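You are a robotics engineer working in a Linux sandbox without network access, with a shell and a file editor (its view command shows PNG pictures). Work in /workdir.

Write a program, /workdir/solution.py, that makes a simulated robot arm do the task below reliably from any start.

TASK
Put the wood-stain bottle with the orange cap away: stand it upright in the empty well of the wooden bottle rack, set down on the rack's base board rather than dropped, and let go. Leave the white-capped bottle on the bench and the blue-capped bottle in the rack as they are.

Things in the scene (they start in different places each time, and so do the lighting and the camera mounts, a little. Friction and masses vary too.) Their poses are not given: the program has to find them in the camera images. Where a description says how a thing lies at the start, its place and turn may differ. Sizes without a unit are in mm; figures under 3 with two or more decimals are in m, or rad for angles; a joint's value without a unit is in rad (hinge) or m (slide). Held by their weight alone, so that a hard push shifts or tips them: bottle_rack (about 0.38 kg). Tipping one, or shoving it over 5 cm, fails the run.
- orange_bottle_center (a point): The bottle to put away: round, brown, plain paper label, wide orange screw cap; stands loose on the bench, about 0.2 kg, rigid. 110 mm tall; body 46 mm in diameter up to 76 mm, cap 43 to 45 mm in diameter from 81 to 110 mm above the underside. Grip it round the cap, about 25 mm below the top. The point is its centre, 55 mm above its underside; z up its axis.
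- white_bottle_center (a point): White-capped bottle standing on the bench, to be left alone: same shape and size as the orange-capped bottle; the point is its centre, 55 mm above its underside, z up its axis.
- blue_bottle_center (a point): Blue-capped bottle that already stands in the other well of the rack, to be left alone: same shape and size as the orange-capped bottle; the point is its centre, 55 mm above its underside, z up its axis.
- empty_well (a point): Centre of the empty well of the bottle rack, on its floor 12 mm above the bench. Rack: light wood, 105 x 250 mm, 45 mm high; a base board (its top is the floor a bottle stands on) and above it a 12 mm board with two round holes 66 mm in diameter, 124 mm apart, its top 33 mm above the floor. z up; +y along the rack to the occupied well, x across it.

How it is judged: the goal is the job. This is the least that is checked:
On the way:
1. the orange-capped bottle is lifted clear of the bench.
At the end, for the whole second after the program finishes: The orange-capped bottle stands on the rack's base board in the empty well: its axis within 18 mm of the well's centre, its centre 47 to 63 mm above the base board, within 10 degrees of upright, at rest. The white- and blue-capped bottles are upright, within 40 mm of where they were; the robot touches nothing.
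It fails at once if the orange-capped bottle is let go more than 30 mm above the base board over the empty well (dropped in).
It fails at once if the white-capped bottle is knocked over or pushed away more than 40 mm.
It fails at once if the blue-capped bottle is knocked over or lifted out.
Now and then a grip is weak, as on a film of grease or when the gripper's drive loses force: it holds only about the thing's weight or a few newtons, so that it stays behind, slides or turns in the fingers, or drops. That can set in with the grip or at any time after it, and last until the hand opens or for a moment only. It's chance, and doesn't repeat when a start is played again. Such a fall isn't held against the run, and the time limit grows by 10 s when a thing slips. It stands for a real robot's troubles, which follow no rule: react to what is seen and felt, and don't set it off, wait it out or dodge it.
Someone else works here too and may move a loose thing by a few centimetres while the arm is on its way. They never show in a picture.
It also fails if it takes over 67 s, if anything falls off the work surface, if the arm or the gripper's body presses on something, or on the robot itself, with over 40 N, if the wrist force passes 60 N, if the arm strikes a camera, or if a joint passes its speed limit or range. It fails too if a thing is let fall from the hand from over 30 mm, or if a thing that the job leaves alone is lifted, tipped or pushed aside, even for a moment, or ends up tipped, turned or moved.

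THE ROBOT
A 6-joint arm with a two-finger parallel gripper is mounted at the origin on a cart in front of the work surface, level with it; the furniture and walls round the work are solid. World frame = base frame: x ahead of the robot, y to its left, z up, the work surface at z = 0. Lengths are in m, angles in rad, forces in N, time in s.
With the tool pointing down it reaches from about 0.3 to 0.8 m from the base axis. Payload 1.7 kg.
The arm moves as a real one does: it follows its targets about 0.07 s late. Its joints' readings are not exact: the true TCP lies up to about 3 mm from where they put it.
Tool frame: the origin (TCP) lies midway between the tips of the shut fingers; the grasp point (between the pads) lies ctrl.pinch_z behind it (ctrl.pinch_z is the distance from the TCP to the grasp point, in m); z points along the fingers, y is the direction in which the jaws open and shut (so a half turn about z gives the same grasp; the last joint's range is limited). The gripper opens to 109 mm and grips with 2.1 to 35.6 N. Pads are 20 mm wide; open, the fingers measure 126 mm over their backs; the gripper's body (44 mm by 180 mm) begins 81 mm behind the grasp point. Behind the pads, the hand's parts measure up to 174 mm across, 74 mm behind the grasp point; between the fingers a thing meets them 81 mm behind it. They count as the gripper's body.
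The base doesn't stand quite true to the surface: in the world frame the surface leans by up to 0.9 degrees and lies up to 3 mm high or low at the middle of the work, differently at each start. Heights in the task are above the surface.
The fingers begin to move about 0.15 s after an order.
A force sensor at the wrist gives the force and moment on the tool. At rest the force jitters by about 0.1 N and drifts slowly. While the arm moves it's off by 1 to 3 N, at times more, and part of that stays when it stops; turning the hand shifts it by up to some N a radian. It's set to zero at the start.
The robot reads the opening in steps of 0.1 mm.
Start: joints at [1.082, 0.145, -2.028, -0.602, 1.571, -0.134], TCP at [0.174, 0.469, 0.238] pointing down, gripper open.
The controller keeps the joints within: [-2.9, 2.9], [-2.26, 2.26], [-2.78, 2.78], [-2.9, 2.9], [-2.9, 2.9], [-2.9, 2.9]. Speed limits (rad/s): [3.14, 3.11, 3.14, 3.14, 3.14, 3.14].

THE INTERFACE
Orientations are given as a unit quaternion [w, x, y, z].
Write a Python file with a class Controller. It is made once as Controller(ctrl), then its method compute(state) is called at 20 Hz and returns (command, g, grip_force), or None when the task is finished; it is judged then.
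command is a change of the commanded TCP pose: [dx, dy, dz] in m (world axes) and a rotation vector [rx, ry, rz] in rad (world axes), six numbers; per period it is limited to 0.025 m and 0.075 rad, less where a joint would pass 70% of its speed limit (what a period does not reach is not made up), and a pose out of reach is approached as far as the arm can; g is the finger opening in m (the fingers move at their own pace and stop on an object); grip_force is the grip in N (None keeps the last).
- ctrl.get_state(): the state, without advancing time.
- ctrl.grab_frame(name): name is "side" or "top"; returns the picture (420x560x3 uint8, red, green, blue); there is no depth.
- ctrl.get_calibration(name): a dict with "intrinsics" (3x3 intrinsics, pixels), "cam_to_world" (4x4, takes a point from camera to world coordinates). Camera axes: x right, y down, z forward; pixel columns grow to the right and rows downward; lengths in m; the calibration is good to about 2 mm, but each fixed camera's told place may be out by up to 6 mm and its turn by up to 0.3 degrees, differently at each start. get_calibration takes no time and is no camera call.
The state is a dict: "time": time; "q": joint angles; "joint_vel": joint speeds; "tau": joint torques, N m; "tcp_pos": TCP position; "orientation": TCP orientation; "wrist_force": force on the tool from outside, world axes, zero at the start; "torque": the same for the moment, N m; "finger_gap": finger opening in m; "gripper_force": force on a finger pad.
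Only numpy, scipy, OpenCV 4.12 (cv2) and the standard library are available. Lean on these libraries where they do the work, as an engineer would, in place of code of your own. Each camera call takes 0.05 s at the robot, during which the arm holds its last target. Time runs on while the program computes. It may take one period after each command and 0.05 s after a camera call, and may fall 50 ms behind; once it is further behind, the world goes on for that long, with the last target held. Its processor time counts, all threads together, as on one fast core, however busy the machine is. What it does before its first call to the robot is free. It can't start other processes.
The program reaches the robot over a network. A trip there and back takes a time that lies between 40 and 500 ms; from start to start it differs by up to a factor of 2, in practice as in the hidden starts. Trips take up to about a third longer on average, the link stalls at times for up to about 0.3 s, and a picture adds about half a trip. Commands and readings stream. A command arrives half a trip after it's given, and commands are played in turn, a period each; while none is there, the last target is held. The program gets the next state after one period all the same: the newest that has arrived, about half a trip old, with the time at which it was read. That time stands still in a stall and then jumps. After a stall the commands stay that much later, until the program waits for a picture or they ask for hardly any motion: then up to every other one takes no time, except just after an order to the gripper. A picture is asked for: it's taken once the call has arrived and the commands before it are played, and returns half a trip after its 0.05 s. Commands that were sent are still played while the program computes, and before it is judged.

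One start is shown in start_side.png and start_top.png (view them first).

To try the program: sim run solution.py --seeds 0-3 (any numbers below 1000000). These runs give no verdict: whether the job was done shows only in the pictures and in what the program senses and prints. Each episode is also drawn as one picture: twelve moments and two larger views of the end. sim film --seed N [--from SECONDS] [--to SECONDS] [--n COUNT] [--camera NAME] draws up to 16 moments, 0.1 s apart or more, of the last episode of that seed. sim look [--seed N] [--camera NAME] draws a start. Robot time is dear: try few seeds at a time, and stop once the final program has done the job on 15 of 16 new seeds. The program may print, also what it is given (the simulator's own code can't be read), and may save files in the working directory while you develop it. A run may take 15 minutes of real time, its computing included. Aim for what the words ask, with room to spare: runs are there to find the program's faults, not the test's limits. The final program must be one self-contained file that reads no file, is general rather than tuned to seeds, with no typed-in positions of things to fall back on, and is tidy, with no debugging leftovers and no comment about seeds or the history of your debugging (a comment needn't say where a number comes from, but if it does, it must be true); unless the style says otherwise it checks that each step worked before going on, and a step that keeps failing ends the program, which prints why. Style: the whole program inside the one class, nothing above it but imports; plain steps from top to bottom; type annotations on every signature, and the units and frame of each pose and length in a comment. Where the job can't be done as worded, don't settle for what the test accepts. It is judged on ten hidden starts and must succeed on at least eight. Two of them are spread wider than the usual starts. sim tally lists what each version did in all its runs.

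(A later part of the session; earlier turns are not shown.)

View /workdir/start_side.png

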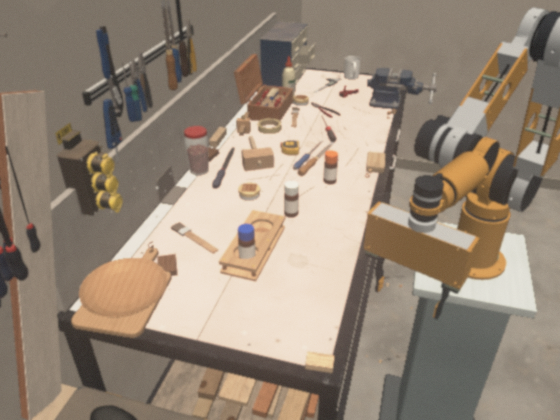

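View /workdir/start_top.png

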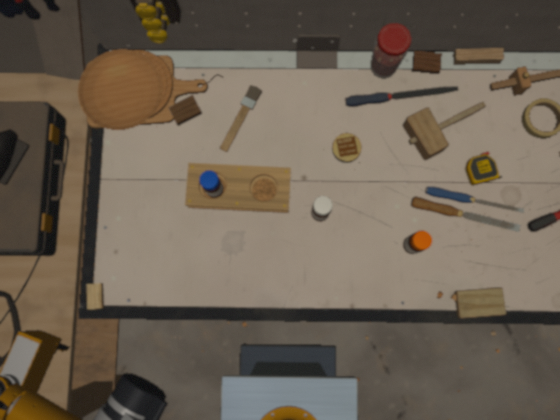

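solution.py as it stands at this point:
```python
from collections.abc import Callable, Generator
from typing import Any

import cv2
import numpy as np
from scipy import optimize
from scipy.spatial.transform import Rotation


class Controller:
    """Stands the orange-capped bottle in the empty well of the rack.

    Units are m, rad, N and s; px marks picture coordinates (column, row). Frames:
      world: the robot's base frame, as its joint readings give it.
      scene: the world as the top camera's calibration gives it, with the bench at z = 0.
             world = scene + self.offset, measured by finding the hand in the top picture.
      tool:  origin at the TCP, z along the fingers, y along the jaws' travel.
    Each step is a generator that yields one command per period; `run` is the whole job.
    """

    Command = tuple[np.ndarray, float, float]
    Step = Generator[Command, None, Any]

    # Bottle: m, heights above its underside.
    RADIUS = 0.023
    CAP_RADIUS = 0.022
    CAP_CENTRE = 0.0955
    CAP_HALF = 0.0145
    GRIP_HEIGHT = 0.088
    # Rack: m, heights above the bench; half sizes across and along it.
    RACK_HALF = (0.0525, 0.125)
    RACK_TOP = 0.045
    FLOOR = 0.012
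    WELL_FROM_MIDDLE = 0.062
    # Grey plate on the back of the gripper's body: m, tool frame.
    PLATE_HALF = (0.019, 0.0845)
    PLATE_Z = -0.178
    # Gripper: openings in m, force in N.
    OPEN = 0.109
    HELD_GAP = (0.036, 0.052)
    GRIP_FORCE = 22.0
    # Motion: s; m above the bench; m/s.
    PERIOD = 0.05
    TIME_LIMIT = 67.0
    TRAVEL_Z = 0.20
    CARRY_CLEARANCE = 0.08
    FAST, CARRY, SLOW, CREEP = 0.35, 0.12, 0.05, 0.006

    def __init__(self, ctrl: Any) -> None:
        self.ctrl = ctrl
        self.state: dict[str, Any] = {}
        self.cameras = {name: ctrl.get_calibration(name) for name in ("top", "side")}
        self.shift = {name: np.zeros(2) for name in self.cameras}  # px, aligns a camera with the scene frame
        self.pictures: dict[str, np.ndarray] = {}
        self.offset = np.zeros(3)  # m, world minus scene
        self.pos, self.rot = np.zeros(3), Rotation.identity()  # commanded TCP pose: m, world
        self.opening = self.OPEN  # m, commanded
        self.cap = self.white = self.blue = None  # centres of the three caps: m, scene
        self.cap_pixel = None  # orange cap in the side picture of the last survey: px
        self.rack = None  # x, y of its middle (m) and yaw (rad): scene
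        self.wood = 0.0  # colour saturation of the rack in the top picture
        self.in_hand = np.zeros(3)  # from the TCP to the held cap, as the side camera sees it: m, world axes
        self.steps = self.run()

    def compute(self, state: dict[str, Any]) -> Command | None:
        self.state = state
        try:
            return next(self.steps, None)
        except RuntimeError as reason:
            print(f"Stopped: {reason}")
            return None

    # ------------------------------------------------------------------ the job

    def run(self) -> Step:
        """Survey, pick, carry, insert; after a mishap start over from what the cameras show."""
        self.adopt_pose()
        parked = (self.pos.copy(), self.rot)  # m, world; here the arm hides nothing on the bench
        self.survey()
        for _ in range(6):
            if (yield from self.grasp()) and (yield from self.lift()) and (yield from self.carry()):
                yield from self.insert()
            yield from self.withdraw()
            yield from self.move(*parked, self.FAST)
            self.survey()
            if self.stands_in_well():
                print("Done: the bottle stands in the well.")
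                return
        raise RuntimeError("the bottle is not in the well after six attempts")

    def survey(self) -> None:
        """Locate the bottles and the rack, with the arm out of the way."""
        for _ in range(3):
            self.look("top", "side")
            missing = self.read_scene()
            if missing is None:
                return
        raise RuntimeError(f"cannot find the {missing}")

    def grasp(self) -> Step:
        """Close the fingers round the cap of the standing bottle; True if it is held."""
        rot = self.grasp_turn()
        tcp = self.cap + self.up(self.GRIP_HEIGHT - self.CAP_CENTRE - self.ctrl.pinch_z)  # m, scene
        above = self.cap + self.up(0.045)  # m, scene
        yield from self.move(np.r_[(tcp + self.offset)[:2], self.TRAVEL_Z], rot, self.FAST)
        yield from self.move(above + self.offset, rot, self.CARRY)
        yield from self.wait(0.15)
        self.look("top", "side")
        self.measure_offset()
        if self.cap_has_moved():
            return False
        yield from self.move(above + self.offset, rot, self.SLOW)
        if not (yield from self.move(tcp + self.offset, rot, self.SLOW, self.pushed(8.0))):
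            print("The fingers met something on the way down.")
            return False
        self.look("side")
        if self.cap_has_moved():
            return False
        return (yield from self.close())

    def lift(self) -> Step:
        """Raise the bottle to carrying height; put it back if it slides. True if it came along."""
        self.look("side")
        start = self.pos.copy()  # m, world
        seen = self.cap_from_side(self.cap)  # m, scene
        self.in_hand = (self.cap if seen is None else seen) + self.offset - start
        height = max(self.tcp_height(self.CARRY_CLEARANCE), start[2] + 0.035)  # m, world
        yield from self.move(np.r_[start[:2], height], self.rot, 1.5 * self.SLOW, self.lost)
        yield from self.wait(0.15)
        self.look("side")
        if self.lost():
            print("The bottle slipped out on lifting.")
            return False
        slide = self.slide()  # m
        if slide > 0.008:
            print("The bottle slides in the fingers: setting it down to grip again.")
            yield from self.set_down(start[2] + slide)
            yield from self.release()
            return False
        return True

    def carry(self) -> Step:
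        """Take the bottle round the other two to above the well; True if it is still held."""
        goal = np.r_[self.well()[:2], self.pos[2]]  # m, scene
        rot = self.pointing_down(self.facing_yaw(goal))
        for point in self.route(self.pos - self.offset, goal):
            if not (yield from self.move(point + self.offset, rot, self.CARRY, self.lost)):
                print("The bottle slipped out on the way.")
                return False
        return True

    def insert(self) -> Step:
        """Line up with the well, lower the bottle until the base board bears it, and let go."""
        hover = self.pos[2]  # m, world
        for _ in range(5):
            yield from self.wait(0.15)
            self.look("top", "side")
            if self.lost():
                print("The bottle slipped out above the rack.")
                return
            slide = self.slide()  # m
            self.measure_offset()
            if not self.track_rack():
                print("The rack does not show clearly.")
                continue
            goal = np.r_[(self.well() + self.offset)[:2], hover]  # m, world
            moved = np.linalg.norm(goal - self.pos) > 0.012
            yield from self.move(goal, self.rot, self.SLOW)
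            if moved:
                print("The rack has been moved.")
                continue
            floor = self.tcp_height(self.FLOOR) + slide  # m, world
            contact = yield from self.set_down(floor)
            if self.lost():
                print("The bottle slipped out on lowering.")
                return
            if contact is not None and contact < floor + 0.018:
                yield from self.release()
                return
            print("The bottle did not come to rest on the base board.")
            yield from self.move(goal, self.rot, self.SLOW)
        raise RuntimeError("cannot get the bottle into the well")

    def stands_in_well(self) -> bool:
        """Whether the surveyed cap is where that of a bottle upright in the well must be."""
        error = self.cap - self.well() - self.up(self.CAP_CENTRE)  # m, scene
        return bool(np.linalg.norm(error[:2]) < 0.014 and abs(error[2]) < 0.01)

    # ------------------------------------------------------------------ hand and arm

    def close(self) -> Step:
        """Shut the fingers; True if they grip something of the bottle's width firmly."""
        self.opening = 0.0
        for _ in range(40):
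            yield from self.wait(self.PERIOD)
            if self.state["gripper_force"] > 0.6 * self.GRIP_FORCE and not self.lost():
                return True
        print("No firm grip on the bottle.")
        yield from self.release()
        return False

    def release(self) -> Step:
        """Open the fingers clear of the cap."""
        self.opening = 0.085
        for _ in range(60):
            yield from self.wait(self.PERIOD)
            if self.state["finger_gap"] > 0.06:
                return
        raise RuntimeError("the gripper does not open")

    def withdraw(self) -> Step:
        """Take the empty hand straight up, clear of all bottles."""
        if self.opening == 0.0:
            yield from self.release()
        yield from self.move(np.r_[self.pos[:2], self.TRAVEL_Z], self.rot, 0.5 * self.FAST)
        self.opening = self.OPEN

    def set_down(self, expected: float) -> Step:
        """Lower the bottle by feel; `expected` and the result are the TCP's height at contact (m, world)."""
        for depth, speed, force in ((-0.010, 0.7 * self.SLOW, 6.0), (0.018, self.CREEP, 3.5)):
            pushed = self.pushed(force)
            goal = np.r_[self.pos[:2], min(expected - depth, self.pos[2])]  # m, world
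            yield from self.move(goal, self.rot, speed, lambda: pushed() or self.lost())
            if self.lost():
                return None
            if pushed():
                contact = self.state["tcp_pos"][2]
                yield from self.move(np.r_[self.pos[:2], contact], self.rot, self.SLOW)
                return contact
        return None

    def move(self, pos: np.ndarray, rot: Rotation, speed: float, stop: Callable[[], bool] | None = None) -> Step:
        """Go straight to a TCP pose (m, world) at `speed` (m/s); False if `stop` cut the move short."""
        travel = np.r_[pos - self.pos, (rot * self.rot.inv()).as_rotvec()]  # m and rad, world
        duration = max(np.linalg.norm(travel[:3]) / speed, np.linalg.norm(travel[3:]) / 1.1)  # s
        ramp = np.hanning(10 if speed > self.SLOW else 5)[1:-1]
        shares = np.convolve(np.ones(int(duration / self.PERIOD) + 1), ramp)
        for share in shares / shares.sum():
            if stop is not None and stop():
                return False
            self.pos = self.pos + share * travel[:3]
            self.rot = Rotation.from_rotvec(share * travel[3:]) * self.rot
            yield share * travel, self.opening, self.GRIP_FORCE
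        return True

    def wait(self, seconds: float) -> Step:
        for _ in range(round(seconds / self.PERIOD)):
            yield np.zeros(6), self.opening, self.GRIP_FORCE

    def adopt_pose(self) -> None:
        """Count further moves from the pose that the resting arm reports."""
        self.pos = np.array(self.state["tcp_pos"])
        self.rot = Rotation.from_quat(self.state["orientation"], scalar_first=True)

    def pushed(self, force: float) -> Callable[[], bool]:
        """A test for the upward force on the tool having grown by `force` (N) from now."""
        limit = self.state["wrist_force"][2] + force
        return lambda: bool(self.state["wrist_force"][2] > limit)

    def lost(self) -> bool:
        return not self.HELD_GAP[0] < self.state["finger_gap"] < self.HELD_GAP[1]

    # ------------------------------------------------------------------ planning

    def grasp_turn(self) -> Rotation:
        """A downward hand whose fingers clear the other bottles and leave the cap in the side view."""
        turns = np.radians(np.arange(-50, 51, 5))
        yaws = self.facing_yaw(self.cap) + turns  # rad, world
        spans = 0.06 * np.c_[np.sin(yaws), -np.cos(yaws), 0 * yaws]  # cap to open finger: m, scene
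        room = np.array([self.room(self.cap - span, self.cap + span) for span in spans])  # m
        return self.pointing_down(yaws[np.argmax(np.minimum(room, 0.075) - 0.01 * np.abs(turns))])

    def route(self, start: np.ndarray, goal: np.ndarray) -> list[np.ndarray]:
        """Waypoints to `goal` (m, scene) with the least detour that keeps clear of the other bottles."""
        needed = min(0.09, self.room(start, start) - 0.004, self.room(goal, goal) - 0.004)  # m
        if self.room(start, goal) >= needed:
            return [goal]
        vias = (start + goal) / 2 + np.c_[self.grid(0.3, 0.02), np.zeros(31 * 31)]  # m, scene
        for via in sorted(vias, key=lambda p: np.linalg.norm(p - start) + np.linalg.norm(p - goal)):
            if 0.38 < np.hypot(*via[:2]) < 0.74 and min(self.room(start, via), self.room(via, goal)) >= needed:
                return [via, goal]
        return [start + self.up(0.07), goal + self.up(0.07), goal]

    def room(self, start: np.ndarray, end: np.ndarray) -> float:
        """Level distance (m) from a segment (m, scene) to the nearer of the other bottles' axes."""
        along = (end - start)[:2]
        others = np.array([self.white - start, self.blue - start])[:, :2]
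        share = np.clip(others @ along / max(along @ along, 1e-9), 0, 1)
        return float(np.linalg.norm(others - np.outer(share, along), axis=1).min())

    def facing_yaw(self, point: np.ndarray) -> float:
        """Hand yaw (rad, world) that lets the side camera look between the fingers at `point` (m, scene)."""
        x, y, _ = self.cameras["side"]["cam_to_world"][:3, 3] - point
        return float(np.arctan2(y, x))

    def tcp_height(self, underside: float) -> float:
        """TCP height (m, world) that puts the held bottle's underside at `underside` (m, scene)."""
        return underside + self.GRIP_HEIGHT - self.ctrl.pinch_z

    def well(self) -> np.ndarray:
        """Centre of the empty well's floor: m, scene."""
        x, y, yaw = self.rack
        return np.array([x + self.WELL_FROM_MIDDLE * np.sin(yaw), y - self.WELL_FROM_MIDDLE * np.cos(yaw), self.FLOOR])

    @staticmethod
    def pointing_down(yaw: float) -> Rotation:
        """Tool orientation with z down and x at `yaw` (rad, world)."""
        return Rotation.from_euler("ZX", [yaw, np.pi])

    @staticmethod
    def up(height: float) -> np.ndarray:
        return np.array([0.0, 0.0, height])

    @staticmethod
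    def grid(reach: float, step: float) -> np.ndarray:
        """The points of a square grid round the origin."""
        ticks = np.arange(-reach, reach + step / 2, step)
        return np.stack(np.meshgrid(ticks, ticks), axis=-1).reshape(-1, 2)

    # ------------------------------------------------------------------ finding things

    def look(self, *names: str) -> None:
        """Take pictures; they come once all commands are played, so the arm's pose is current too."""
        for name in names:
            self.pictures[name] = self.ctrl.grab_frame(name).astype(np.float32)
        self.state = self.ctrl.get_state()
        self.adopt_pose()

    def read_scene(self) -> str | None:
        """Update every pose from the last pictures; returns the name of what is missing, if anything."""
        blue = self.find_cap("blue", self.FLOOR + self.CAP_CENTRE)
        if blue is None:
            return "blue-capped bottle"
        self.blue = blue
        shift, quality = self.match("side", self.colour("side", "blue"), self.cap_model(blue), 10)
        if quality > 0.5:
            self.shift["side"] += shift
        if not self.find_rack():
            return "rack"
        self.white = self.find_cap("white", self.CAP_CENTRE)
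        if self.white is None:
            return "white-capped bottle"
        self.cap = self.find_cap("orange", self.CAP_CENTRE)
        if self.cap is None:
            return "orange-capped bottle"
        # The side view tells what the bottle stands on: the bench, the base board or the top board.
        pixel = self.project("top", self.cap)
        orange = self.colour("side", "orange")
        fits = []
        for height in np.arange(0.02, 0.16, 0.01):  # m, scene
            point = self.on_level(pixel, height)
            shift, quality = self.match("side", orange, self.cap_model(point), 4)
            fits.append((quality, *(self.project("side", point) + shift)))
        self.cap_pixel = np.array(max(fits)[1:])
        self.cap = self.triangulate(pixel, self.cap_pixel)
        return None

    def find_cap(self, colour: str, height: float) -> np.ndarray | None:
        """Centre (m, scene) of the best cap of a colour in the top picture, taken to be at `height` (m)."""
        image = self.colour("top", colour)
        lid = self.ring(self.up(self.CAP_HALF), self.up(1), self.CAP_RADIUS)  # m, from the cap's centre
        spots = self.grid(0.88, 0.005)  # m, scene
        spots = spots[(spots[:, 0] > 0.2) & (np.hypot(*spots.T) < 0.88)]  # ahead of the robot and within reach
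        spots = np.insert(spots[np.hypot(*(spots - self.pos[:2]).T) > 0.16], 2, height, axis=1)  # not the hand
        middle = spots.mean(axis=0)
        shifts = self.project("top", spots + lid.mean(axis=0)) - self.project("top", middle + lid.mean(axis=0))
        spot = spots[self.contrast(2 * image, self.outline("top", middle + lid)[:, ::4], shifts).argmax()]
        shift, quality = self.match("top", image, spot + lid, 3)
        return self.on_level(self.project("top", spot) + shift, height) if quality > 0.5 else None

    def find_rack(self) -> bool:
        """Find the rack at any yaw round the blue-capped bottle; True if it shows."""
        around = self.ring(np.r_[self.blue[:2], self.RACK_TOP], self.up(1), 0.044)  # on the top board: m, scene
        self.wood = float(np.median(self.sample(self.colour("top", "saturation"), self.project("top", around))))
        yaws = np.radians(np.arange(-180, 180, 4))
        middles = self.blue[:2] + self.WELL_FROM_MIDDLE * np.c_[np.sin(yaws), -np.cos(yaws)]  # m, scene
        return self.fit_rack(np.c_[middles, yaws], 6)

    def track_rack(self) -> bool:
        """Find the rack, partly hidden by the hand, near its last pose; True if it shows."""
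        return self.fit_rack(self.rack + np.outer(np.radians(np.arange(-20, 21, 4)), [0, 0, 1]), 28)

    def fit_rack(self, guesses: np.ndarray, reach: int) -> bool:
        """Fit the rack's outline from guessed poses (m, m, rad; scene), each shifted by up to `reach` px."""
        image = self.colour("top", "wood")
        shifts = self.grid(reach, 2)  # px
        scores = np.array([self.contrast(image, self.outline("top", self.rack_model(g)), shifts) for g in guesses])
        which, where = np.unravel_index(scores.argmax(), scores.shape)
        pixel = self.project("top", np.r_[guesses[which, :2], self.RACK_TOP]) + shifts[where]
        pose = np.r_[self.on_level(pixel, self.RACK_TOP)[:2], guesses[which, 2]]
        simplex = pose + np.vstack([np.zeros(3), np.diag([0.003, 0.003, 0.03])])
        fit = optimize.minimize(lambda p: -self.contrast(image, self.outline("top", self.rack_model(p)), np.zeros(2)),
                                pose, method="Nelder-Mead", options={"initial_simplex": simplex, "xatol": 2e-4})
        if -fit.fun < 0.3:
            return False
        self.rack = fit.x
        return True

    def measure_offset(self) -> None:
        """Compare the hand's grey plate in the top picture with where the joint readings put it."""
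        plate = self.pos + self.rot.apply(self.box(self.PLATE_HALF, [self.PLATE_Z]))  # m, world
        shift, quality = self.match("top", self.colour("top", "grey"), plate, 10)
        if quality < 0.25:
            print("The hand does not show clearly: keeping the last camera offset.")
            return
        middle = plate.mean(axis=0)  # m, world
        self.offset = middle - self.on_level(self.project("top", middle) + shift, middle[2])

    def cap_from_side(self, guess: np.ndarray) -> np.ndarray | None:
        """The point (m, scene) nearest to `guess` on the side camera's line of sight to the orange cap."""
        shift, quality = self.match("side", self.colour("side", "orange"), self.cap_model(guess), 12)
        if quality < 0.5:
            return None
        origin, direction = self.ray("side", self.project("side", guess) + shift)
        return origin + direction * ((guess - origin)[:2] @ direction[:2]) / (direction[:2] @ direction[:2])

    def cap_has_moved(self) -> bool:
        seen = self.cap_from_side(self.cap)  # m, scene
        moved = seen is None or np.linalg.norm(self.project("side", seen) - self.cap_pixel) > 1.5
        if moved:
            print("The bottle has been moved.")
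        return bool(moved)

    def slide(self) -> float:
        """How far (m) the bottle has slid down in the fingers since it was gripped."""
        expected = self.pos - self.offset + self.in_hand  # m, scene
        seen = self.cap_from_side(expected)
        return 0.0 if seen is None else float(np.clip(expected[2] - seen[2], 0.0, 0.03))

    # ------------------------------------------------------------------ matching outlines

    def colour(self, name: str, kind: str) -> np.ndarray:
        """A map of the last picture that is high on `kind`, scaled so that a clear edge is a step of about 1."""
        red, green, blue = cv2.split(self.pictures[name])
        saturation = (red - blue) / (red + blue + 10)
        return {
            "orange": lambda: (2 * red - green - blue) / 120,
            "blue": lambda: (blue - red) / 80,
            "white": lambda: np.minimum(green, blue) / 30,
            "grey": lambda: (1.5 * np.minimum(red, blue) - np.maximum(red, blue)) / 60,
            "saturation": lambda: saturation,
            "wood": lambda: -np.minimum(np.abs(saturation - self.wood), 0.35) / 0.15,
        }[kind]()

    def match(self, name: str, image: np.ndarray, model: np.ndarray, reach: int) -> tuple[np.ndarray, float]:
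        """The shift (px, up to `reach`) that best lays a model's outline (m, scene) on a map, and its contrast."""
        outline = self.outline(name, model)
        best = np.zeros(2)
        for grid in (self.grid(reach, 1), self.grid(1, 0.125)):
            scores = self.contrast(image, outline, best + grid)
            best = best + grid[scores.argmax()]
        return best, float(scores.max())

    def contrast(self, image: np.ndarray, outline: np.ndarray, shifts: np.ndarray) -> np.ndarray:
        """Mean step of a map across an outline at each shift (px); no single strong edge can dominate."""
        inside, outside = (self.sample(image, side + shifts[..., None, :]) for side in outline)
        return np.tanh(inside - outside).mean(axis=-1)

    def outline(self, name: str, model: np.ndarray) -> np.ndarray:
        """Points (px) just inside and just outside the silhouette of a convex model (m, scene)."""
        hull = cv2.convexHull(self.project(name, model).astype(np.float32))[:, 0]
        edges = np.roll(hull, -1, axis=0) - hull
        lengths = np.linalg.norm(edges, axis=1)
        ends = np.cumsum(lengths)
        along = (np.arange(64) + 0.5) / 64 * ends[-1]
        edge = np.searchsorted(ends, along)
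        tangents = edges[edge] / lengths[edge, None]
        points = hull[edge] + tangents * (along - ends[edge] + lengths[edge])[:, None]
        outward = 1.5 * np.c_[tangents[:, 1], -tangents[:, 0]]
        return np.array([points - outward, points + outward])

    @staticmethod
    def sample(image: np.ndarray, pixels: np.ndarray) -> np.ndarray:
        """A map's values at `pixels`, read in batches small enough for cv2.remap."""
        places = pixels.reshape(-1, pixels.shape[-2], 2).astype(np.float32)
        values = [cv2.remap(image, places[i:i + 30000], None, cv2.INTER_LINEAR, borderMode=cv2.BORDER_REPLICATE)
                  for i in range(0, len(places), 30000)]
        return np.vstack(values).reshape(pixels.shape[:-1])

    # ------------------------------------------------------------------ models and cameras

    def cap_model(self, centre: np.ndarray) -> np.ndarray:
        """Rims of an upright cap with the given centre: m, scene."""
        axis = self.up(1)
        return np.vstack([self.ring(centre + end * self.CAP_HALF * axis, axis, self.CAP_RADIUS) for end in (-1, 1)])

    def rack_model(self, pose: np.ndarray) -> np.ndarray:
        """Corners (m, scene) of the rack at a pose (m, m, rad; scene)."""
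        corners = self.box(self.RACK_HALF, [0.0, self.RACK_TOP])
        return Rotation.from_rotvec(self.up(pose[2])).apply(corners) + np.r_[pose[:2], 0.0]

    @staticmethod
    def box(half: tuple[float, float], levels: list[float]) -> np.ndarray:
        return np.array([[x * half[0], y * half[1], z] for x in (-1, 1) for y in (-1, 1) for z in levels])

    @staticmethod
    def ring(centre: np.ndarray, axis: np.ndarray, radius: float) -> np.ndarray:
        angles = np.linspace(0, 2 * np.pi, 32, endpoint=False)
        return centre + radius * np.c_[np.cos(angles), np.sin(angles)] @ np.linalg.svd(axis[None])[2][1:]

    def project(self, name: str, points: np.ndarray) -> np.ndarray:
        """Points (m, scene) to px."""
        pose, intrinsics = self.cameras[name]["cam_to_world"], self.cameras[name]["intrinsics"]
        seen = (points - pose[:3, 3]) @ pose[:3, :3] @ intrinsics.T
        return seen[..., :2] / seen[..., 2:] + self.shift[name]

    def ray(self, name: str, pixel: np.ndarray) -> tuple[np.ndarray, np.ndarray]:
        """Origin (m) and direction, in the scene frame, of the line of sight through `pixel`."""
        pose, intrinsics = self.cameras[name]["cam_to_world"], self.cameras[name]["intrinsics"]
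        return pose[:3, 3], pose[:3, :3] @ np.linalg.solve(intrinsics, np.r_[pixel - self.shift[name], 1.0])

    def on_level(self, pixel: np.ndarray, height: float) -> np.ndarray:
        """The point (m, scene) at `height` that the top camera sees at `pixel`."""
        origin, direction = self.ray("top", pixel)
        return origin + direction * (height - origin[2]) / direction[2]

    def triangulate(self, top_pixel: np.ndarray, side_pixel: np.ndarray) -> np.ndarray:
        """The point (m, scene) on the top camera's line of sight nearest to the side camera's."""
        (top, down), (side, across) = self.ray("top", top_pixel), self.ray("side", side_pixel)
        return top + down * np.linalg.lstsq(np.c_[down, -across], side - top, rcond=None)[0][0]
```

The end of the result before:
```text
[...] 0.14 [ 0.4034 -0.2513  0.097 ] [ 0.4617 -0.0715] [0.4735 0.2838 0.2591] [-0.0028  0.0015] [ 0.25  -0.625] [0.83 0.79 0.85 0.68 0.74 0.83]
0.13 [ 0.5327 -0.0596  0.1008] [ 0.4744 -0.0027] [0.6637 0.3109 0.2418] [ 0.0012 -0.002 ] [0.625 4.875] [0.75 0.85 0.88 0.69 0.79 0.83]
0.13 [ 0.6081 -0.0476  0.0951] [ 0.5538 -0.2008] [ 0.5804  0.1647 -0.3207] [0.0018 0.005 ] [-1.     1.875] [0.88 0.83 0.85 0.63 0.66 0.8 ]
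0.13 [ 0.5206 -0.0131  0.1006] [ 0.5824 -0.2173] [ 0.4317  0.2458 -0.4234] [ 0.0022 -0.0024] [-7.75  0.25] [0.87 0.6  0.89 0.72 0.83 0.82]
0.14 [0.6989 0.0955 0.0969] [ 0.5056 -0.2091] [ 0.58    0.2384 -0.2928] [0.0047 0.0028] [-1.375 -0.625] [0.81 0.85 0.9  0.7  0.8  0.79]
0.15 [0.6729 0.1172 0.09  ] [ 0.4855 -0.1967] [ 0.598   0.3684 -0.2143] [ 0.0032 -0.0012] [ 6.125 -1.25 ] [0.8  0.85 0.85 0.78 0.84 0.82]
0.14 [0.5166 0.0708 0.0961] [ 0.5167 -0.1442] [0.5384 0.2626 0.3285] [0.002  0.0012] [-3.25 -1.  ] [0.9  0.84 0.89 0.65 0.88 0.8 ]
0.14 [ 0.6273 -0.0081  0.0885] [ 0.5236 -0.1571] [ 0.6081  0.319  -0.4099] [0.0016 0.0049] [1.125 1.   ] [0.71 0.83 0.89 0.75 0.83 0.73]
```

```bash
cd /workdir; sed -i 's|np.minimum(green, blue) / 30|(2 * green - np.maximum(red, blue)) / 30|' solution.py; python off.py|head -16 | cut -c1-50,105-
cat > dbg.txt <<'E'


import pickle, time
Base = Controller
class Controller(Base):
    def __init__(s, c):
        super().__init__(c); s.log=[]; s.pics=[]; s.phase=''; s.fn=f'/workdir/d/r{time.time():.3f}.pkl'; print(s.fn)
        np.set_printoptions(precision=4,suppress=True)
    def compute(s, st):
        r=super().compute(st); s.log.append(dict(st,cmd=s.pos.copy(),phase=s.phase))
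        if r is None: s.dump()
        return r
    def dump(s): pickle.dump((s.log,s.pics),open(s.fn,'wb'))
    def look(s,*n):
        super().look(*n); s.pics.append(dict({k:v.astype(np.uint8) for k,v in s.pictures.items()},st=s.state,ctop=s.cameras['top'],cside=s.cameras['side'],n=n,phase=s.phase))
    def survey(s):
        s.phase='survey'; super().survey(); print(s.state['time'],'survey cap',s.cap,getattr(s,'axis',''),'white',s.white[:2],'rack',s.rack,'cap-well mm',np.round(1e3*(s.cap-s.well()),1))
    def measure_offset(s):
        super().measure_offset(); print(s.state['time'],'offset',s.offset[:2])
    def slide(s):
        r=super().slide(); print(s.state['time'],'slide',round(r,4),'gap',round(s.state['finger_gap'],4),round(s.state['gripper_force'],1)); return r
    def track_rack(s):
        w=s.well(); r=super().track_rack(); print('  well moved',(s.well()-w)[:2],s.contrast(s.colour('top','wood'),s.outline('top',s.rack_model(s.rack)),np.zeros(2))); return r
    def set_down(s,e):
        s.phase='down'; r=yield from super().set_down(e); s.phase='after'; print(s.state['time'],'contact-expected',r and round(r-e,4)); return r
E
cat solution.py dbg.txt > dev.py; sim run dev.py --seeds 0-3
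```

```text
0.16 [ 0.5005 -0.1864  0.0958] [ 0.5521 -0.018 ] [ [0.89 0.87 0.89 0.72 0.86 0.82]
0.15 [ 0.4857 -0.0632  0.0969] [ 0.5277 -0.1652] [[0.89 0.77 0.87 0.77 0.89 0.84]
0.16 [ 0.5313 -0.0951  0.0908] [0.4811 0.0079] [ 05] [0.91 0.9  0.87 0.83 0.89 0.84]
0.15 [ 0.4688 -0.0803  0.0908] [0.4585 0.0339] [ 0 [0.81 0.83 0.92 0.71 0.79 0.79]
0.15 [ 0.4738 -0.2421  0.0985] [ 0.53 -0.05] [0.499 0.92 0.88 0.68 0.85 0.79]
0.15 [0.6917 0.0117 0.0937] [ 0.522  -0.1662] [ 0.[0.82 0.87 0.9  0.62 0.7  0.83]
0.14 [ 0.3721 -0.2476  0.094 ] [ 0.5921 -0.0908] [875] [0.74 0.86 0.85 0.71 0.81 0.79]
0.14 [ 0.4955 -0.0118  0.0912] [ 0.4862 -0.2436] [5] [0.82 0.88 0.93 0.67 0.86 0.86]
0.13 [ 0.4034 -0.2513  0.097 ] [ 0.462  -0.0718] [] [0.83 0.92 0.85 0.68 0.74 0.83]
0.13 [ 0.5327 -0.0596  0.1008] [ 0.4753 -0.003 ] [[0.75 0.88 0.88 0.69 0.79 0.83]
0.13 [ 0.6081 -0.0476  0.0951] [ 0.5538 -0.2011] [5] [0.88 0.82 0.85 0.63 0.66 0.8 ]
0.13 [ 0.5206 -0.0131  0.1006] [ 0.5821 -0.2171] [5] [0.87 0.75 0.89 0.72 0.83 0.82]
0.14 [0.6989 0.0955 0.0969] [ 0.5059 -0.2094] [ 0.[0.81 0.89 0.9  0.7  0.8  0.79]
0.14 [0.6729 0.1172 0.09  ] [ 0.4861 -0.197 ] [ 0.] [0.8  0.89 0.85 0.78 0.84 0.82]
0.14 [0.5166 0.0708 0.0961] [ 0.5165 -0.1442] [0.5 0.91 0.89 0.65 0.88 0.8 ]
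0.14 [ 0.6273 -0.0081  0.0885] [ 0.5239 -0.1572] [ [0.71 0.86 0.89 0.75 0.83 0.73]
seed 0: ran (27.8 s, 0.27 s of it while the program computed)
  peaks (forces smoothed over 0.04 s; joint_speed as a share of its limit): {'wrist_N': 18.16, 'joint_speed': 0.39}
  printed:
    /workdir/d/r1799188312.774.pkl
    0.9833 survey cap [ 0.5005 -0.1864  0.0958]  white [ 0.5521 -0.018 ] rack [ 0.57    0.1816 -0.4409] cap-well mm [ -43.  -311.9   83.8]
    5.8167 offset [-0.0029 -0.0001]
    11.9583 slide 0.0013 gap 0.0424 19.6
    16.9833 slide 0.0013 gap 0.0424 19.6
    16.9833 offset [-0.004   0.0009]
      well moved [-0.0003  0.0004] 0.6136361
    21.225 contact-expected 0.0018
    26.175 survey cap [0.5428 0.1233 0.1078]  white [ 0.5518 -0.018 ] rack [ 0.5701  0.1816 -0.4423] cap-well mm [-0.8 -2.3 95.8]
    Done: the bottle stands in the well.
seed 1: ran (30.32 s, 0.27 s of it while the program computed)
  peaks (forces smoothed over 0.04 s; joint_speed as a share of its limit): {'wrist_N': 15.08, 'joint_speed': 0.38}
  printed:
    /workdir/d/r1799188312.760.pkl
    1.3167 survey cap [ 0.4857 -0.0632  0.0969]  white [ 0.5277 -0.1652] rack [0.6288 0.3175 0.3993] cap-well mm [-167.1 -323.6   84.9]
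    6.3583 offset [ 0.0048 -0.0055]
    13.225 slide 0.0004 gap 0.0422 21.9
    18.4167 slide 0.0001 gap 0.0422 21.9
    18.4167 offset [ 0.0038 -0.0047]
      well moved [-0.      0.0002] 0.60676944
    23.1417 contact-expected -0.0002
    28.6167 survey cap [0.6549 0.2585 0.1057]  white [ 0.528  -0.1655] rack [0.6287 0.3176 0.4011] cap-well mm [ 2.  -2.  93.7]
    Done: the bottle stands in the well.
seed 2: ran (40.63 s, 0.4 s of it while the program computed)
  peaks (forces smoothed over 0.04 s; joint_speed as a share of its limit): {'wrist_N': 25.3, 'joint_speed': 0.43}; upsets: ['orange_bottle was moved 19 mm at 4.6 s']
  printed:
    /workdir/d/r1799188312.763.pkl
    1.3417 survey cap [ 0.5313 -0.0951  0.0908]  white [0.4811 0.0079] rack [ 0.4539  0.316  -0.3701] cap-well mm [  99.8 -353.3   78.8]
    6.35 offset [-0.0042 -0.0008]
    The bottle has been moved.
    11.0667 survey cap [ 0.548  -0.1041  0.0904]  white [0.4809 0.0078] rack [ 0.4539  0.3159 -0.368 ] cap-well mm [ 116.4 -362.1   78.4]
    16.2 offset [-0.0032 -0.0003]
    22.9583 slide 0.0 gap 0.0439 20.9
    28.9667 slide 0.0 gap 0.0439 20.9
    28.9667 offset [-0.0052 -0.0007]
      well moved [-0.0005  0.0005] 0.62113595
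    33.9417 contact-expected -0.0016
    38.9583 survey cap [0.4308 0.256  0.1062]  white [0.4811 0.0079] rack [ 0.4539  0.316  -0.3684] cap-well mm [-0.8 -2.1 94.2]
    Done: the bottle stands in the well.
seed 3: ran (40.79 s, 0.4 s of it while the program computed)
  peaks (forces smoothed over 0.04 s; joint_speed as a share of its limit): {'wrist_N': 19.7, 'joint_speed': 0.4}; upsets: ['orange_bottle was moved 25 mm at 4.0 s']
  printed:
    /workdir/d/r1799188312.761.pkl
    1.3833 survey cap [ 0.4738 -0.2421  0.0985]  white [ 0.53 -0.05] rack [0.4905 0.1947 0.0739] cap-well mm [ -21.2 -374.9   86.5]
    6.8 offset [-0.0004  0.005 ]
    The bottle has been moved.
    11.8583 survey cap [ 0.4611 -0.2207  0.0982]  white [ 0.53 -0.05] rack [0.4906 0.1946 0.0758] cap-well mm [ -34.2 -353.5   86.2]
    17.1833 offset [0.0003 0.0049]
    24.075 slide 0.0005 gap 0.0425 21.9
    29.8 slide 0.0012 gap 0.0425 21.9
    29.8 offset [-0.0014  0.004 ]
      well moved [ 0.0004 -0.0003] 0.6254319
    33.7333 contact-expected 0.0036
    39.05 survey cap [0.4929 0.1259 0.1092]  white [ 0.53 -0.05] rack [0.4905 0.1947 0.0742] cap-well mm [-2.2 -7.  97.2]
    Done: the bottle stands in the well.
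seed 0 drawn, picture: /workdir/pics/film_21_0.png
seed 1 drawn, picture: /workdir/pics/film_21_1.png
seed 2 drawn, picture: /workdir/pics/film_21_2.png
seed 3 drawn, picture: /workdir/pics/film_21_3.png
4 run
```

View /workdir/pics/film_21_3.png

```bash
cd /workdir; cat > pl.py <<'E'
import sys,pickle,numpy as np
np.set_printoptions(precision=3,suppress=True,linewidth=200)
L,P=pickle.load(open(sys.argv[1],'rb'))
for s in [s for s in L if float(sys.argv[2])<s['time']<float(sys.argv[3])][::int(sys.argv[4])]:
    print(f"{s['time']:.2f} z={s['tcp_pos'][2]*1e3:.1f} cmd={s['cmd'][2]*1e3:.1f}",np.round((s['tcp_pos']-s['cmd'])[:2]*1e3,1),np.round(s['wrist_force'],1),s['torque'],f"{s['finger_gap']*1e3:.1f} {s['gripper_force']:.1f}")
E
python pl.py d/r1799188312.761.pkl 20 25 3; echo;python pl.py d/r1799188312.761.pkl 30 35.5 2; echo; python pl.py d/r1799188312.763.pkl 33 35 1
```

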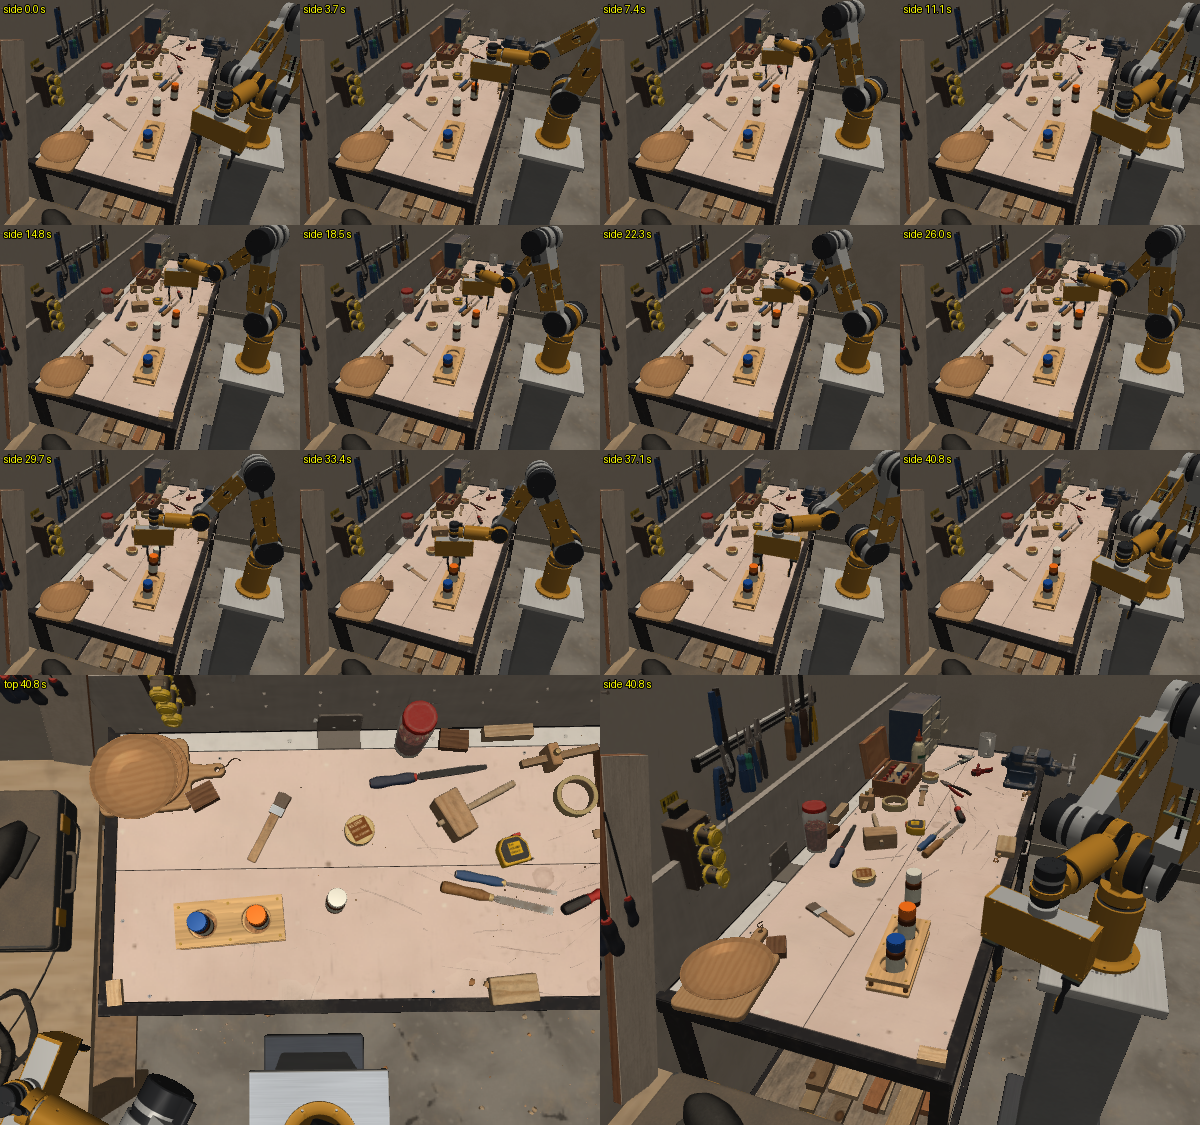

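```text
20.03 z=78.2 cmd=78.0 [ 0.1 -0. ] [-0.4 -0.  -0.3] [-0.001 -0.006  0.004] 108.8 0.0
20.17 z=78.8 cmd=78.0 [ 0.3 -0.2] [-0.2 -0.2 -0.4] [-0.025 -0.011  0.002] 108.8 0.0
20.33 z=79.1 cmd=78.0 [ 0.4 -0.2] [-0.5 -0.1 -0.3] [0.01  0.002 0.01 ] 108.8 0.0
20.48 z=79.2 cmd=78.0 [ 0.4 -0.2] [-0.4 -0.2 -0.4] [-0.018  0.001  0.006] 93.0 0.0
20.61 z=79.2 cmd=78.0 [ 0.4 -0.2] [-0.3 -0.  -0.2] [-0.021  0.013  0.009] 72.4 0.0
20.77 z=79.3 cmd=78.0 [ 0.5 -0.2] [1.5 1.4 1.2] [ 0.212 -0.4    0.011] 46.2 0.7
21.78 z=79.3 cmd=80.8 [-0. -0.] [-0.6 -0.1 -0.5] [-0.045  0.1    0.005] 42.5 21.9
21.95 z=79.3 cmd=88.5 [-0. -0.] [-0.6 -0.1 -0.4] [-0.024  0.124  0.009] 42.5 21.9
22.05 z=79.3 cmd=99.5 [-0. -0.] [-0.6 -0.1 -0.5] [-0.029  0.102  0.003] 42.5 21.9
22.25 z=79.3 cmd=110.5 [ 0. -0.] [-0.5 -0.  -0.6] [-0.033  0.116  0.015] 42.5 21.9
22.40 z=79.3 cmd=121.6 [0. 0.] [-0.6  0.2 -3.1] [ 0.021 -0.013  0.008] 42.5 21.9
22.53 z=82.1 cmd=132.6 [0. 0.] [ 0.5 -0.5 -2.5] [-0.02  -0.011  0.018] 42.5 21.9
22.72 z=93.3 cmd=143.6 [-0.9  0.6] [ 0.4 -0.3 -1.8] [ 0.004 -0.019 -0.005] 42.5 21.9
22.87 z=105.3 cmd=153.1 [-0.1  0.1] [-0.3  0.1 -3.1] [-0.023 -0.025 -0.009] 42.5 21.9
23.02 z=116.2 cmd=156.4 [0. 0.] [ 0.7 -0.  -3.1] [-0.008 -0.006 -0.018] 42.5 21.9
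23.17 z=127.0 cmd=156.5 [0. 0.] [-0.  -0.5 -2.4] [-0.001 -0.008 -0.002] 42.5 21.9
24.12 z=157.1 cmd=157.1 [ 0.3 -0.8] [-0.2  0.2 -2.4] [ 0.006 -0.006  0.01 ] 42.5 21.9
24.27 z=157.1 cmd=157.1 [ 2.9 -9.4] [-0.2  0.2 -2.5] [ 0.006 -0.006 -0.009] 42.5 21.9
24.42 z=157.1 cmd=157.1 [  8.1 -25.6] [-0.2  0.2 -2.6] [ 0.01  -0.009 -0.012] 42.5 21.9
24.55 z=157.1 cmd=157.1 [ 13.4 -42.7] [-0.2  0.2 -2.6] [ 0.018 -0.007 -0.001] 42.5 21.9
24.73 z=157.1 cmd=157.1 [ 18.8 -59.8] [-0.1  0.2 -2.5] [ 0.002 -0.012  0.01 ] 42.5 21.9
24.84 z=156.6 cmd=157.1 [ 23.8 -76.2] [ 0.7 -0.8 -2.7] [-0.118 -0.068  0.016] 42.5 21.9

30.02 z=156.2 cmd=153.6 [1.1 1.2] [ 0.  -0.1 -2.3] [ 0.007 -0.012 -0.002] 42.5 21.9
30.12 z=156.2 cmd=150.1 [1.1 1.2] [ 0.1  0.  -2.3] [-0.001  0.003 -0.005] 42.5 21.9
30.25 z=156.2 cmd=146.6 [1.1 1.2] [-0.   0.  -2.4] [ 0.008 -0.009 -0.01 ] 42.5 21.9
30.36 z=156.2 cmd=143.2 [1.1 1.2] [ 0.  -0.1 -2.4] [ 0.013 -0.016  0.013] 42.5 21.9
30.43 z=156.7 cmd=139.7 [1.3 0.8] [ 0.7 -0.5 -2.8] [ 0.009 -0.005 -0.011] 42.5 21.9
30.52 z=157.9 cmd=136.2 [1.6 0.1] [-0.3 -0.  -2.9] [ 0.001 -0.005  0.006] 42.5 21.9
30.62 z=158.6 cmd=132.7 [ 1.8 -0.2] [-0.2 -0.3 -2.3] [-0.015 -0.024 -0.005] 42.5 21.9
30.75 z=156.5 cmd=129.3 [-0.1 -0.5] [-0.2 -0.3 -2.2] [0.007 0.035 0.012] 42.5 21.9
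30.85 z=153.1 cmd=125.8 [ 0.2 -0.5] [ 0.   0.3 -1.9] [ 0.004 -0.006  0.002] 42.5 21.9
30.87 z=152.3 cmd=122.3 [ 0.2 -0.5] [ 0.4  0.3 -2.1] [-0.006 -0.005  0.007] 42.5 21.9
30.96 z=147.8 cmd=118.8 [-0.1 -0.5] [-0.1  0.3 -2.2] [ 0.015 -0.002 -0.002] 42.5 21.9
31.16 z=140.1 cmd=115.3 [-0.  -0.5] [-0.1 -0.3 -2.1] [ 0.001 -0.013  0.002] 42.5 21.9
31.26 z=136.6 cmd=111.9 [ 0.1 -0.5] [-0.6  0.4 -2.7] [-0.001  0.013  0.003] 42.5 21.9
31.36 z=133.1 cmd=108.4 [ 0.1 -0.5] [ 0.3 -0.  -3.1] [-0.001 -0.007 -0.003] 42.5 21.9
31.46 z=129.6 cmd=104.9 [ 0.1 -0.5] [ 0.1  0.1 -2.5] [ 0.001  0.    -0.002] 42.5 21.9
31.49 z=128.5 cmd=101.4 [ 0.1 -0.5] [-0.3  0.5 -2.6] [ 0.02  -0.019  0.005] 42.5 21.9
31.59 z=125.0 cmd=99.7 [ 0.1 -0.5] [ 0.1 -0.1 -2.1] [ 0.015 -0.008  0.013] 42.5 21.9
31.75 z=119.5 cmd=99.4 [ 0.1 -0.5] [ 0.2 -0.7 -2.7] [-0.001  0.002  0.01 ] 42.5 21.9
31.85 z=116.0 cmd=98.8 [ 0.1 -0.5] [ 0.1 -0.1 -3.2] [ 0.008 -0.005 -0.007] 42.5 21.9
31.95 z=112.5 cmd=98.2 [ 0.1 -0.5] [ 0.1 -0.1 -2.5] [ 0.005 -0.014  0.012] 42.5 21.9
32.06 z=108.8 cmd=97.6 [ 0.1 -0.5] [-0.2  0.  -2.5] [ 0.022  0.002 -0.008] 42.5 21.9
32.16 z=105.3 cmd=97.0 [ 0.1 -0.5] [-0.2 -0.1 -2.3] [-0.007 -0.006  0.001] 42.5 21.9
32.26 z=101.8 cmd=96.4 [ 0.1 -0.5] [ 0.3  0.  -2.8] [ 0.003 -0.002  0.008] 42.5 21.9
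32.36 z=99.2 cmd=95.8 [-0.3 -0.5] [-0.4 -0.4 -2.8] [-0.004  0.008  0.005] 42.5 21.9
32.46 z=99.1 cmd=95.2 [ 0.  -0.5] [-0.4 -0.2 -2.3] [ 0.005 -0.004  0.003] 42.5 21.9
32.49 z=99.3 cmd=94.6 [ 0.2 -0.5] [-0.1 -0.5 -2.5] [-0.01  -0.016  0.008] 42.5 21.9
32.66 z=98.7 cmd=94.0 [ 0.4 -0.5] [-0.1 -0.2 -2.3] [ 0.016 -0.009 -0.006] 42.5 21.9
32.75 z=97.8 cmd=93.5 [ 0.1 -0.5] [-0.2  0.2 -2.1] [0.003 0.008 0.012] 42.5 21.9
32.83 z=97.3 cmd=92.9 [ 0.1 -0.5] [-0.2 -0.  -2.1] [ 0.008 -0.014 -0.006] 42.5 21.9
32.89 z=96.9 cmd=92.3 [ 0.1 -0.5] [-0.1 -0.1 -2.6] [ 0.002 -0.008 -0.001] 42.5 21.9
33.06 z=95.9 cmd=91.7 [ 0.1 -0.5] [ 0.1  0.1 -2.2] [ 0.012  0.003 -0.009] 42.5 21.9
33.08 z=95.8 cmd=91.1 [ 0.1 -0.5] [-0.   0.2 -2.3] [ 0.01  -0.021 -0.005] 42.5 21.9
33.17 z=95.2 cmd=90.5 [ 0.1 -0.5] [-0.2  0.1 -2.4] [ 0.004  0.01  -0.004] 42.5 21.9
33.32 z=94.3 cmd=89.9 [ 0.1 -0.5] [-0.  -0.3 -2.1] [ 0.002 -0.01  -0.013] 42.5 21.9
33.41 z=93.8 cmd=89.3 [ 0.1 -0.5] [ 0.  -0.3 -2.6] [ 0.002 -0.009  0.006] 42.5 21.9
33.52 z=93.3 cmd=89.5 [ 0.3 -0.5] [-1.  -0.6  1.4] [-0.114  0.366  0.001] 42.5 21.9
33.65 z=93.2 cmd=92.7 [ 0.8 -0.4] [-2.5 -0.4  5.8] [-0.237  0.826 -0.014] 42.5 21.6
33.73 z=93.2 cmd=93.3 [ 1.1 -0.4] [-3.4 -0.5  8.4] [-0.319  1.08  -0.019] 42.4 21.6
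33.81 z=93.2 cmd=93.3 [ 1.4 -0.3] [-4.1 -0.7 10.6] [-0.364  1.311 -0.029] 42.4 21.5
33.90 z=93.1 cmd=93.3 [ 1.8 -0.3] [-2.8 -0.2  9.4] [-0.205  0.845 -0.016] 42.4 21.7
34.02 z=92.8 cmd=93.3 [ 2.3 -0.2] [-3.8 -0.2 13.6] [-0.192  1.161 -0.063] 42.4 21.8
34.08 z=92.7 cmd=93.3 [ 2.5 -0.1] [-2.3  0.5 11.7] [-0.03   0.758 -0.045] 42.4 21.9
34.25 z=92.6 cmd=93.3 [ 2.8 -0.1] [-5.8  0.9 15.5] [-0.075  1.615 -0.071] 42.3 21.9
34.33 z=92.8 cmd=93.3 [ 2.1 -0.2] [1.1 0.3 0.8] [ 0.069 -0.192  0.006] 42.4 22.0
34.42 z=92.7 cmd=93.3 [ 1.  -0.4] [0.5 0.2 1. ] [ 0.033 -0.213  0.005] 42.4 22.0
34.52 z=92.4 cmd=93.3 [ 0.4 -0.5] [ 0.2  0.3 -0.1] [ 0.001 -0.004 -0.014] 46.8 0.0
34.60 z=92.5 cmd=93.3 [ 0.1 -0.5] [ 0.   0.1 -0.4] [-0.018 -0.006  0.002] 57.0 0.0
34.76 z=93.2 cmd=94.4 [ 0.2 -0.5] [ 0.  -0.  -0.5] [-0.009  0.007 -0.004] 80.5 0.0
34.78 z=93.3 cmd=100.9 [ 0.2 -0.5] [-0.  -0.  -0.4] [-0.    -0.001 -0.005] 82.4 0.0
34.88 z=93.5 cmd=114.0 [ 0.2 -0.5] [ 0.   0.  -0.2] [-0.015 -0.003 -0.005] 84.7 0.0
35.02 z=93.5 cmd=130.2 [ 0.1 -0.5] [ 0.1 -0.1 -0.4] [-0.009  0.004 -0.   ] 85.0 0.0
35.15 z=93.6 cmd=146.6 [ 0.1 -0.5] [-0.  -0.  -0.3] [-0.007 -0.005  0.008] 85.0 0.0
35.24 z=93.6 cmd=163.1 [ 0.1 -0.5] [ 0.  -0.1 -0.5] [-0.001 -0.001 -0.004] 85.0 0.0
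35.35 z=93.6 cmd=179.3 [-0.1 -0.5] [ 0.5 -0.  -0.2] [-0.013 -0.012 -0.006] 85.0 0.0
35.44 z=95.1 cmd=192.4 [-1.5 -0.7] [-0.2  0.7 -1.1] [ 0.003 -0.009 -0.007] 85.0 0.0

33.01 z=90.9 cmd=86.3 [ 0.1 -0.2] [ 0.1 -0.1 -2.3] [ 0.001 -0.011 -0.009] 43.9 20.9
33.06 z=90.6 cmd=86.0 [ 0.1 -0.2] [-0.1 -0.  -2. ] [-0.005 -0.013  0.006] 43.9 20.9
33.10 z=90.4 cmd=85.7 [ 0.1 -0.2] [-0.4  0.2 -2.3] [0.021 0.    0.011] 43.9 20.9
33.15 z=90.1 cmd=85.4 [ 0.1 -0.2] [-0.2 -0.1 -2.1] [ 0.005 -0.005  0.001] 43.9 20.9
33.21 z=89.7 cmd=85.1 [ 0.1 -0.2] [ 0.1 -0.1 -2.6] [0.015 0.008 0.015] 43.9 20.9
33.26 z=89.4 cmd=84.8 [ 0.1 -0.2] [-0.1 -0.1 -2.1] [ 0.008 -0.012  0.003] 43.9 20.9
33.31 z=89.1 cmd=84.5 [ 0.1 -0.2] [-0.1 -0.1 -2.4] [ 0.004 -0.009 -0.002] 43.9 20.9
33.36 z=88.8 cmd=84.2 [ 0.1 -0.2] [ 0.   0.1 -2.3] [ 0.006 -0.002  0.002] 43.9 20.9
33.41 z=88.5 cmd=83.9 [ 0.1 -0.2] [-0.2  0.1 -2.5] [-0.006 -0.009  0.003] 43.9 20.9
33.42 z=88.4 cmd=83.6 [ 0.1 -0.2] [-0.1  0.1 -2.4] [-0.007  0.005 -0.   ] 43.9 20.9
33.48 z=88.1 cmd=83.3 [ 0.1 -0.2] [-0.1  0.1 -2.1] [ 0.021 -0.006  0.008] 43.9 20.9
33.57 z=87.6 cmd=83.0 [ 0.1 -0.2] [-0.4  0.2 -2.4] [ 0.003 -0.011  0.009] 43.9 20.9
33.62 z=87.3 cmd=82.7 [ 0.1 -0.2] [-0.2  0.1 -2.1] [ 0.012 -0.013  0.023] 43.9 20.9
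33.66 z=87.0 cmd=82.4 [ 0.1 -0.2] [-0.3 -0.1 -1.3] [-0.043  0.026  0.004] 43.9 21.0
33.71 z=87.0 cmd=82.1 [ 0.3 -0.2] [-0.4 -0.9  0.8] [-0.147  0.144  0.021] 43.9 21.8
33.77 z=86.9 cmd=82.7 [ 0.6 -0.1] [-1.1 -0.9  3.2] [-0.221  0.343  0.027] 43.9 22.1
33.82 z=86.9 cmd=84.5 [0.8 0. ] [-1.6 -1.   5.2] [-0.289  0.53   0.02 ] 43.9 22.2
33.87 z=86.9 cmd=86.3 [1.  0.1] [-2.4 -1.3  7.4] [-0.337  0.687 -0.001] 43.9 22.4
33.89 z=86.8 cmd=86.9 [1.1 0.2] [-2.8 -1.5  8.4] [-0.362  0.747  0.01 ] 43.9 22.5
33.94 z=86.8 cmd=86.9 [1.3 0.3] [-2.6 -1.8  9.5] [-0.371  0.869  0.019] 43.9 22.0
34.02 z=86.8 cmd=86.9 [1.6 0.4] [-3.3 -1.8 12.1] [-0.432  1.038 -0.001] 44.0 22.0
34.07 z=86.8 cmd=86.9 [1.8 0.5] [-3.4 -1.7 13.9] [-0.484  1.129  0.01 ] 44.0 22.0
34.12 z=86.7 cmd=86.9 [2.  0.6] [-3.8 -1.8 15. ] [-0.53   1.204  0.006] 44.0 22.0
34.17 z=86.7 cmd=86.9 [2.2 0.7] [-4.4 -2.2 16.5] [-0.559  1.316 -0.004] 44.0 22.0
34.22 z=86.7 cmd=86.9 [2.4 0.8] [-4.5 -2.1 17.7] [-0.608  1.383  0.001] 44.0 22.0
34.26 z=86.7 cmd=86.9 [2.6 0.8] [-4.5 -2.5 19. ] [-0.64   1.471  0.008] 44.0 22.0
34.31 z=86.6 cmd=86.9 [2.8 0.9] [-4.9 -2.5 20.1] [-0.67   1.5   -0.013] 44.0 22.0
34.33 z=86.6 cmd=86.9 [2.9 0.9] [-5.2 -2.6 21. ] [-0.685  1.539 -0.002] 44.0 22.0
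34.35 z=86.6 cmd=86.9 [3. 1.] [-5.6 -2.6 21.8] [-0.708  1.575 -0.004] 44.0 22.0
34.40 z=86.6 cmd=86.9 [3.2 1.1] [-5.8 -2.7 22.8] [-0.737  1.616  0.005] 44.1 22.0
34.47 z=86.5 cmd=86.9 [3.4 1.2] [-6.  -3.  24.5] [-0.768  1.691 -0.002] 44.1 22.0
34.47 z=86.5 cmd=86.9 [3.4 1.2] [-6.  -3.  24.5] [-0.768  1.691 -0.002] 44.1 22.0
34.61 z=86.7 cmd=86.9 [3. 1.] [2.6 1.  6.7] [ 0.167 -0.555  0.002] 44.1 22.0
34.66 z=86.8 cmd=86.9 [2.1 0.6] [0.8 0.7 1.9] [ 0.079 -0.185  0.003] 44.0 22.0
34.70 z=86.7 cmd=86.9 [1.6 0.4] [0.9 0.5 1.7] [ 0.096 -0.21   0.007] 44.0 22.0
34.75 z=86.7 cmd=86.9 [1.5 0.3] [1.5 0.7 4.1] [ 0.13  -0.346  0.012] 44.0 22.0
34.82 z=86.3 cmd=86.9 [0.9 0.1] [ 0.1 -0.1 -0.1] [-0.001 -0.018 -0.012] 46.6 0.1
34.87 z=85.6 cmd=86.9 [ 0.2 -0.2] [-0.1 -0.3 -0.1] [-0.018  0.038  0.   ] 52.5 0.0
34.90 z=85.5 cmd=86.9 [ 0.1 -0.3] [-0.2 -0.2 -0.2] [-0.022  0.007 -0.   ] 57.3 0.0
34.90 z=85.5 cmd=86.9 [ 0.1 -0.3] [-0.2 -0.2 -0.2] [-0.022  0.007 -0.   ] 57.3 0.0
34.92 z=85.6 cmd=87.1 [ 0.1 -0.3] [-0.  -0.2 -0.1] [-0.001  0.007 -0.021] 61.0 0.0
34.98 z=85.8 cmd=88.2 [ 0.1 -0.3] [-0.  0.  0.] [-0.002  0.006  0.002] 68.7 0.0
```

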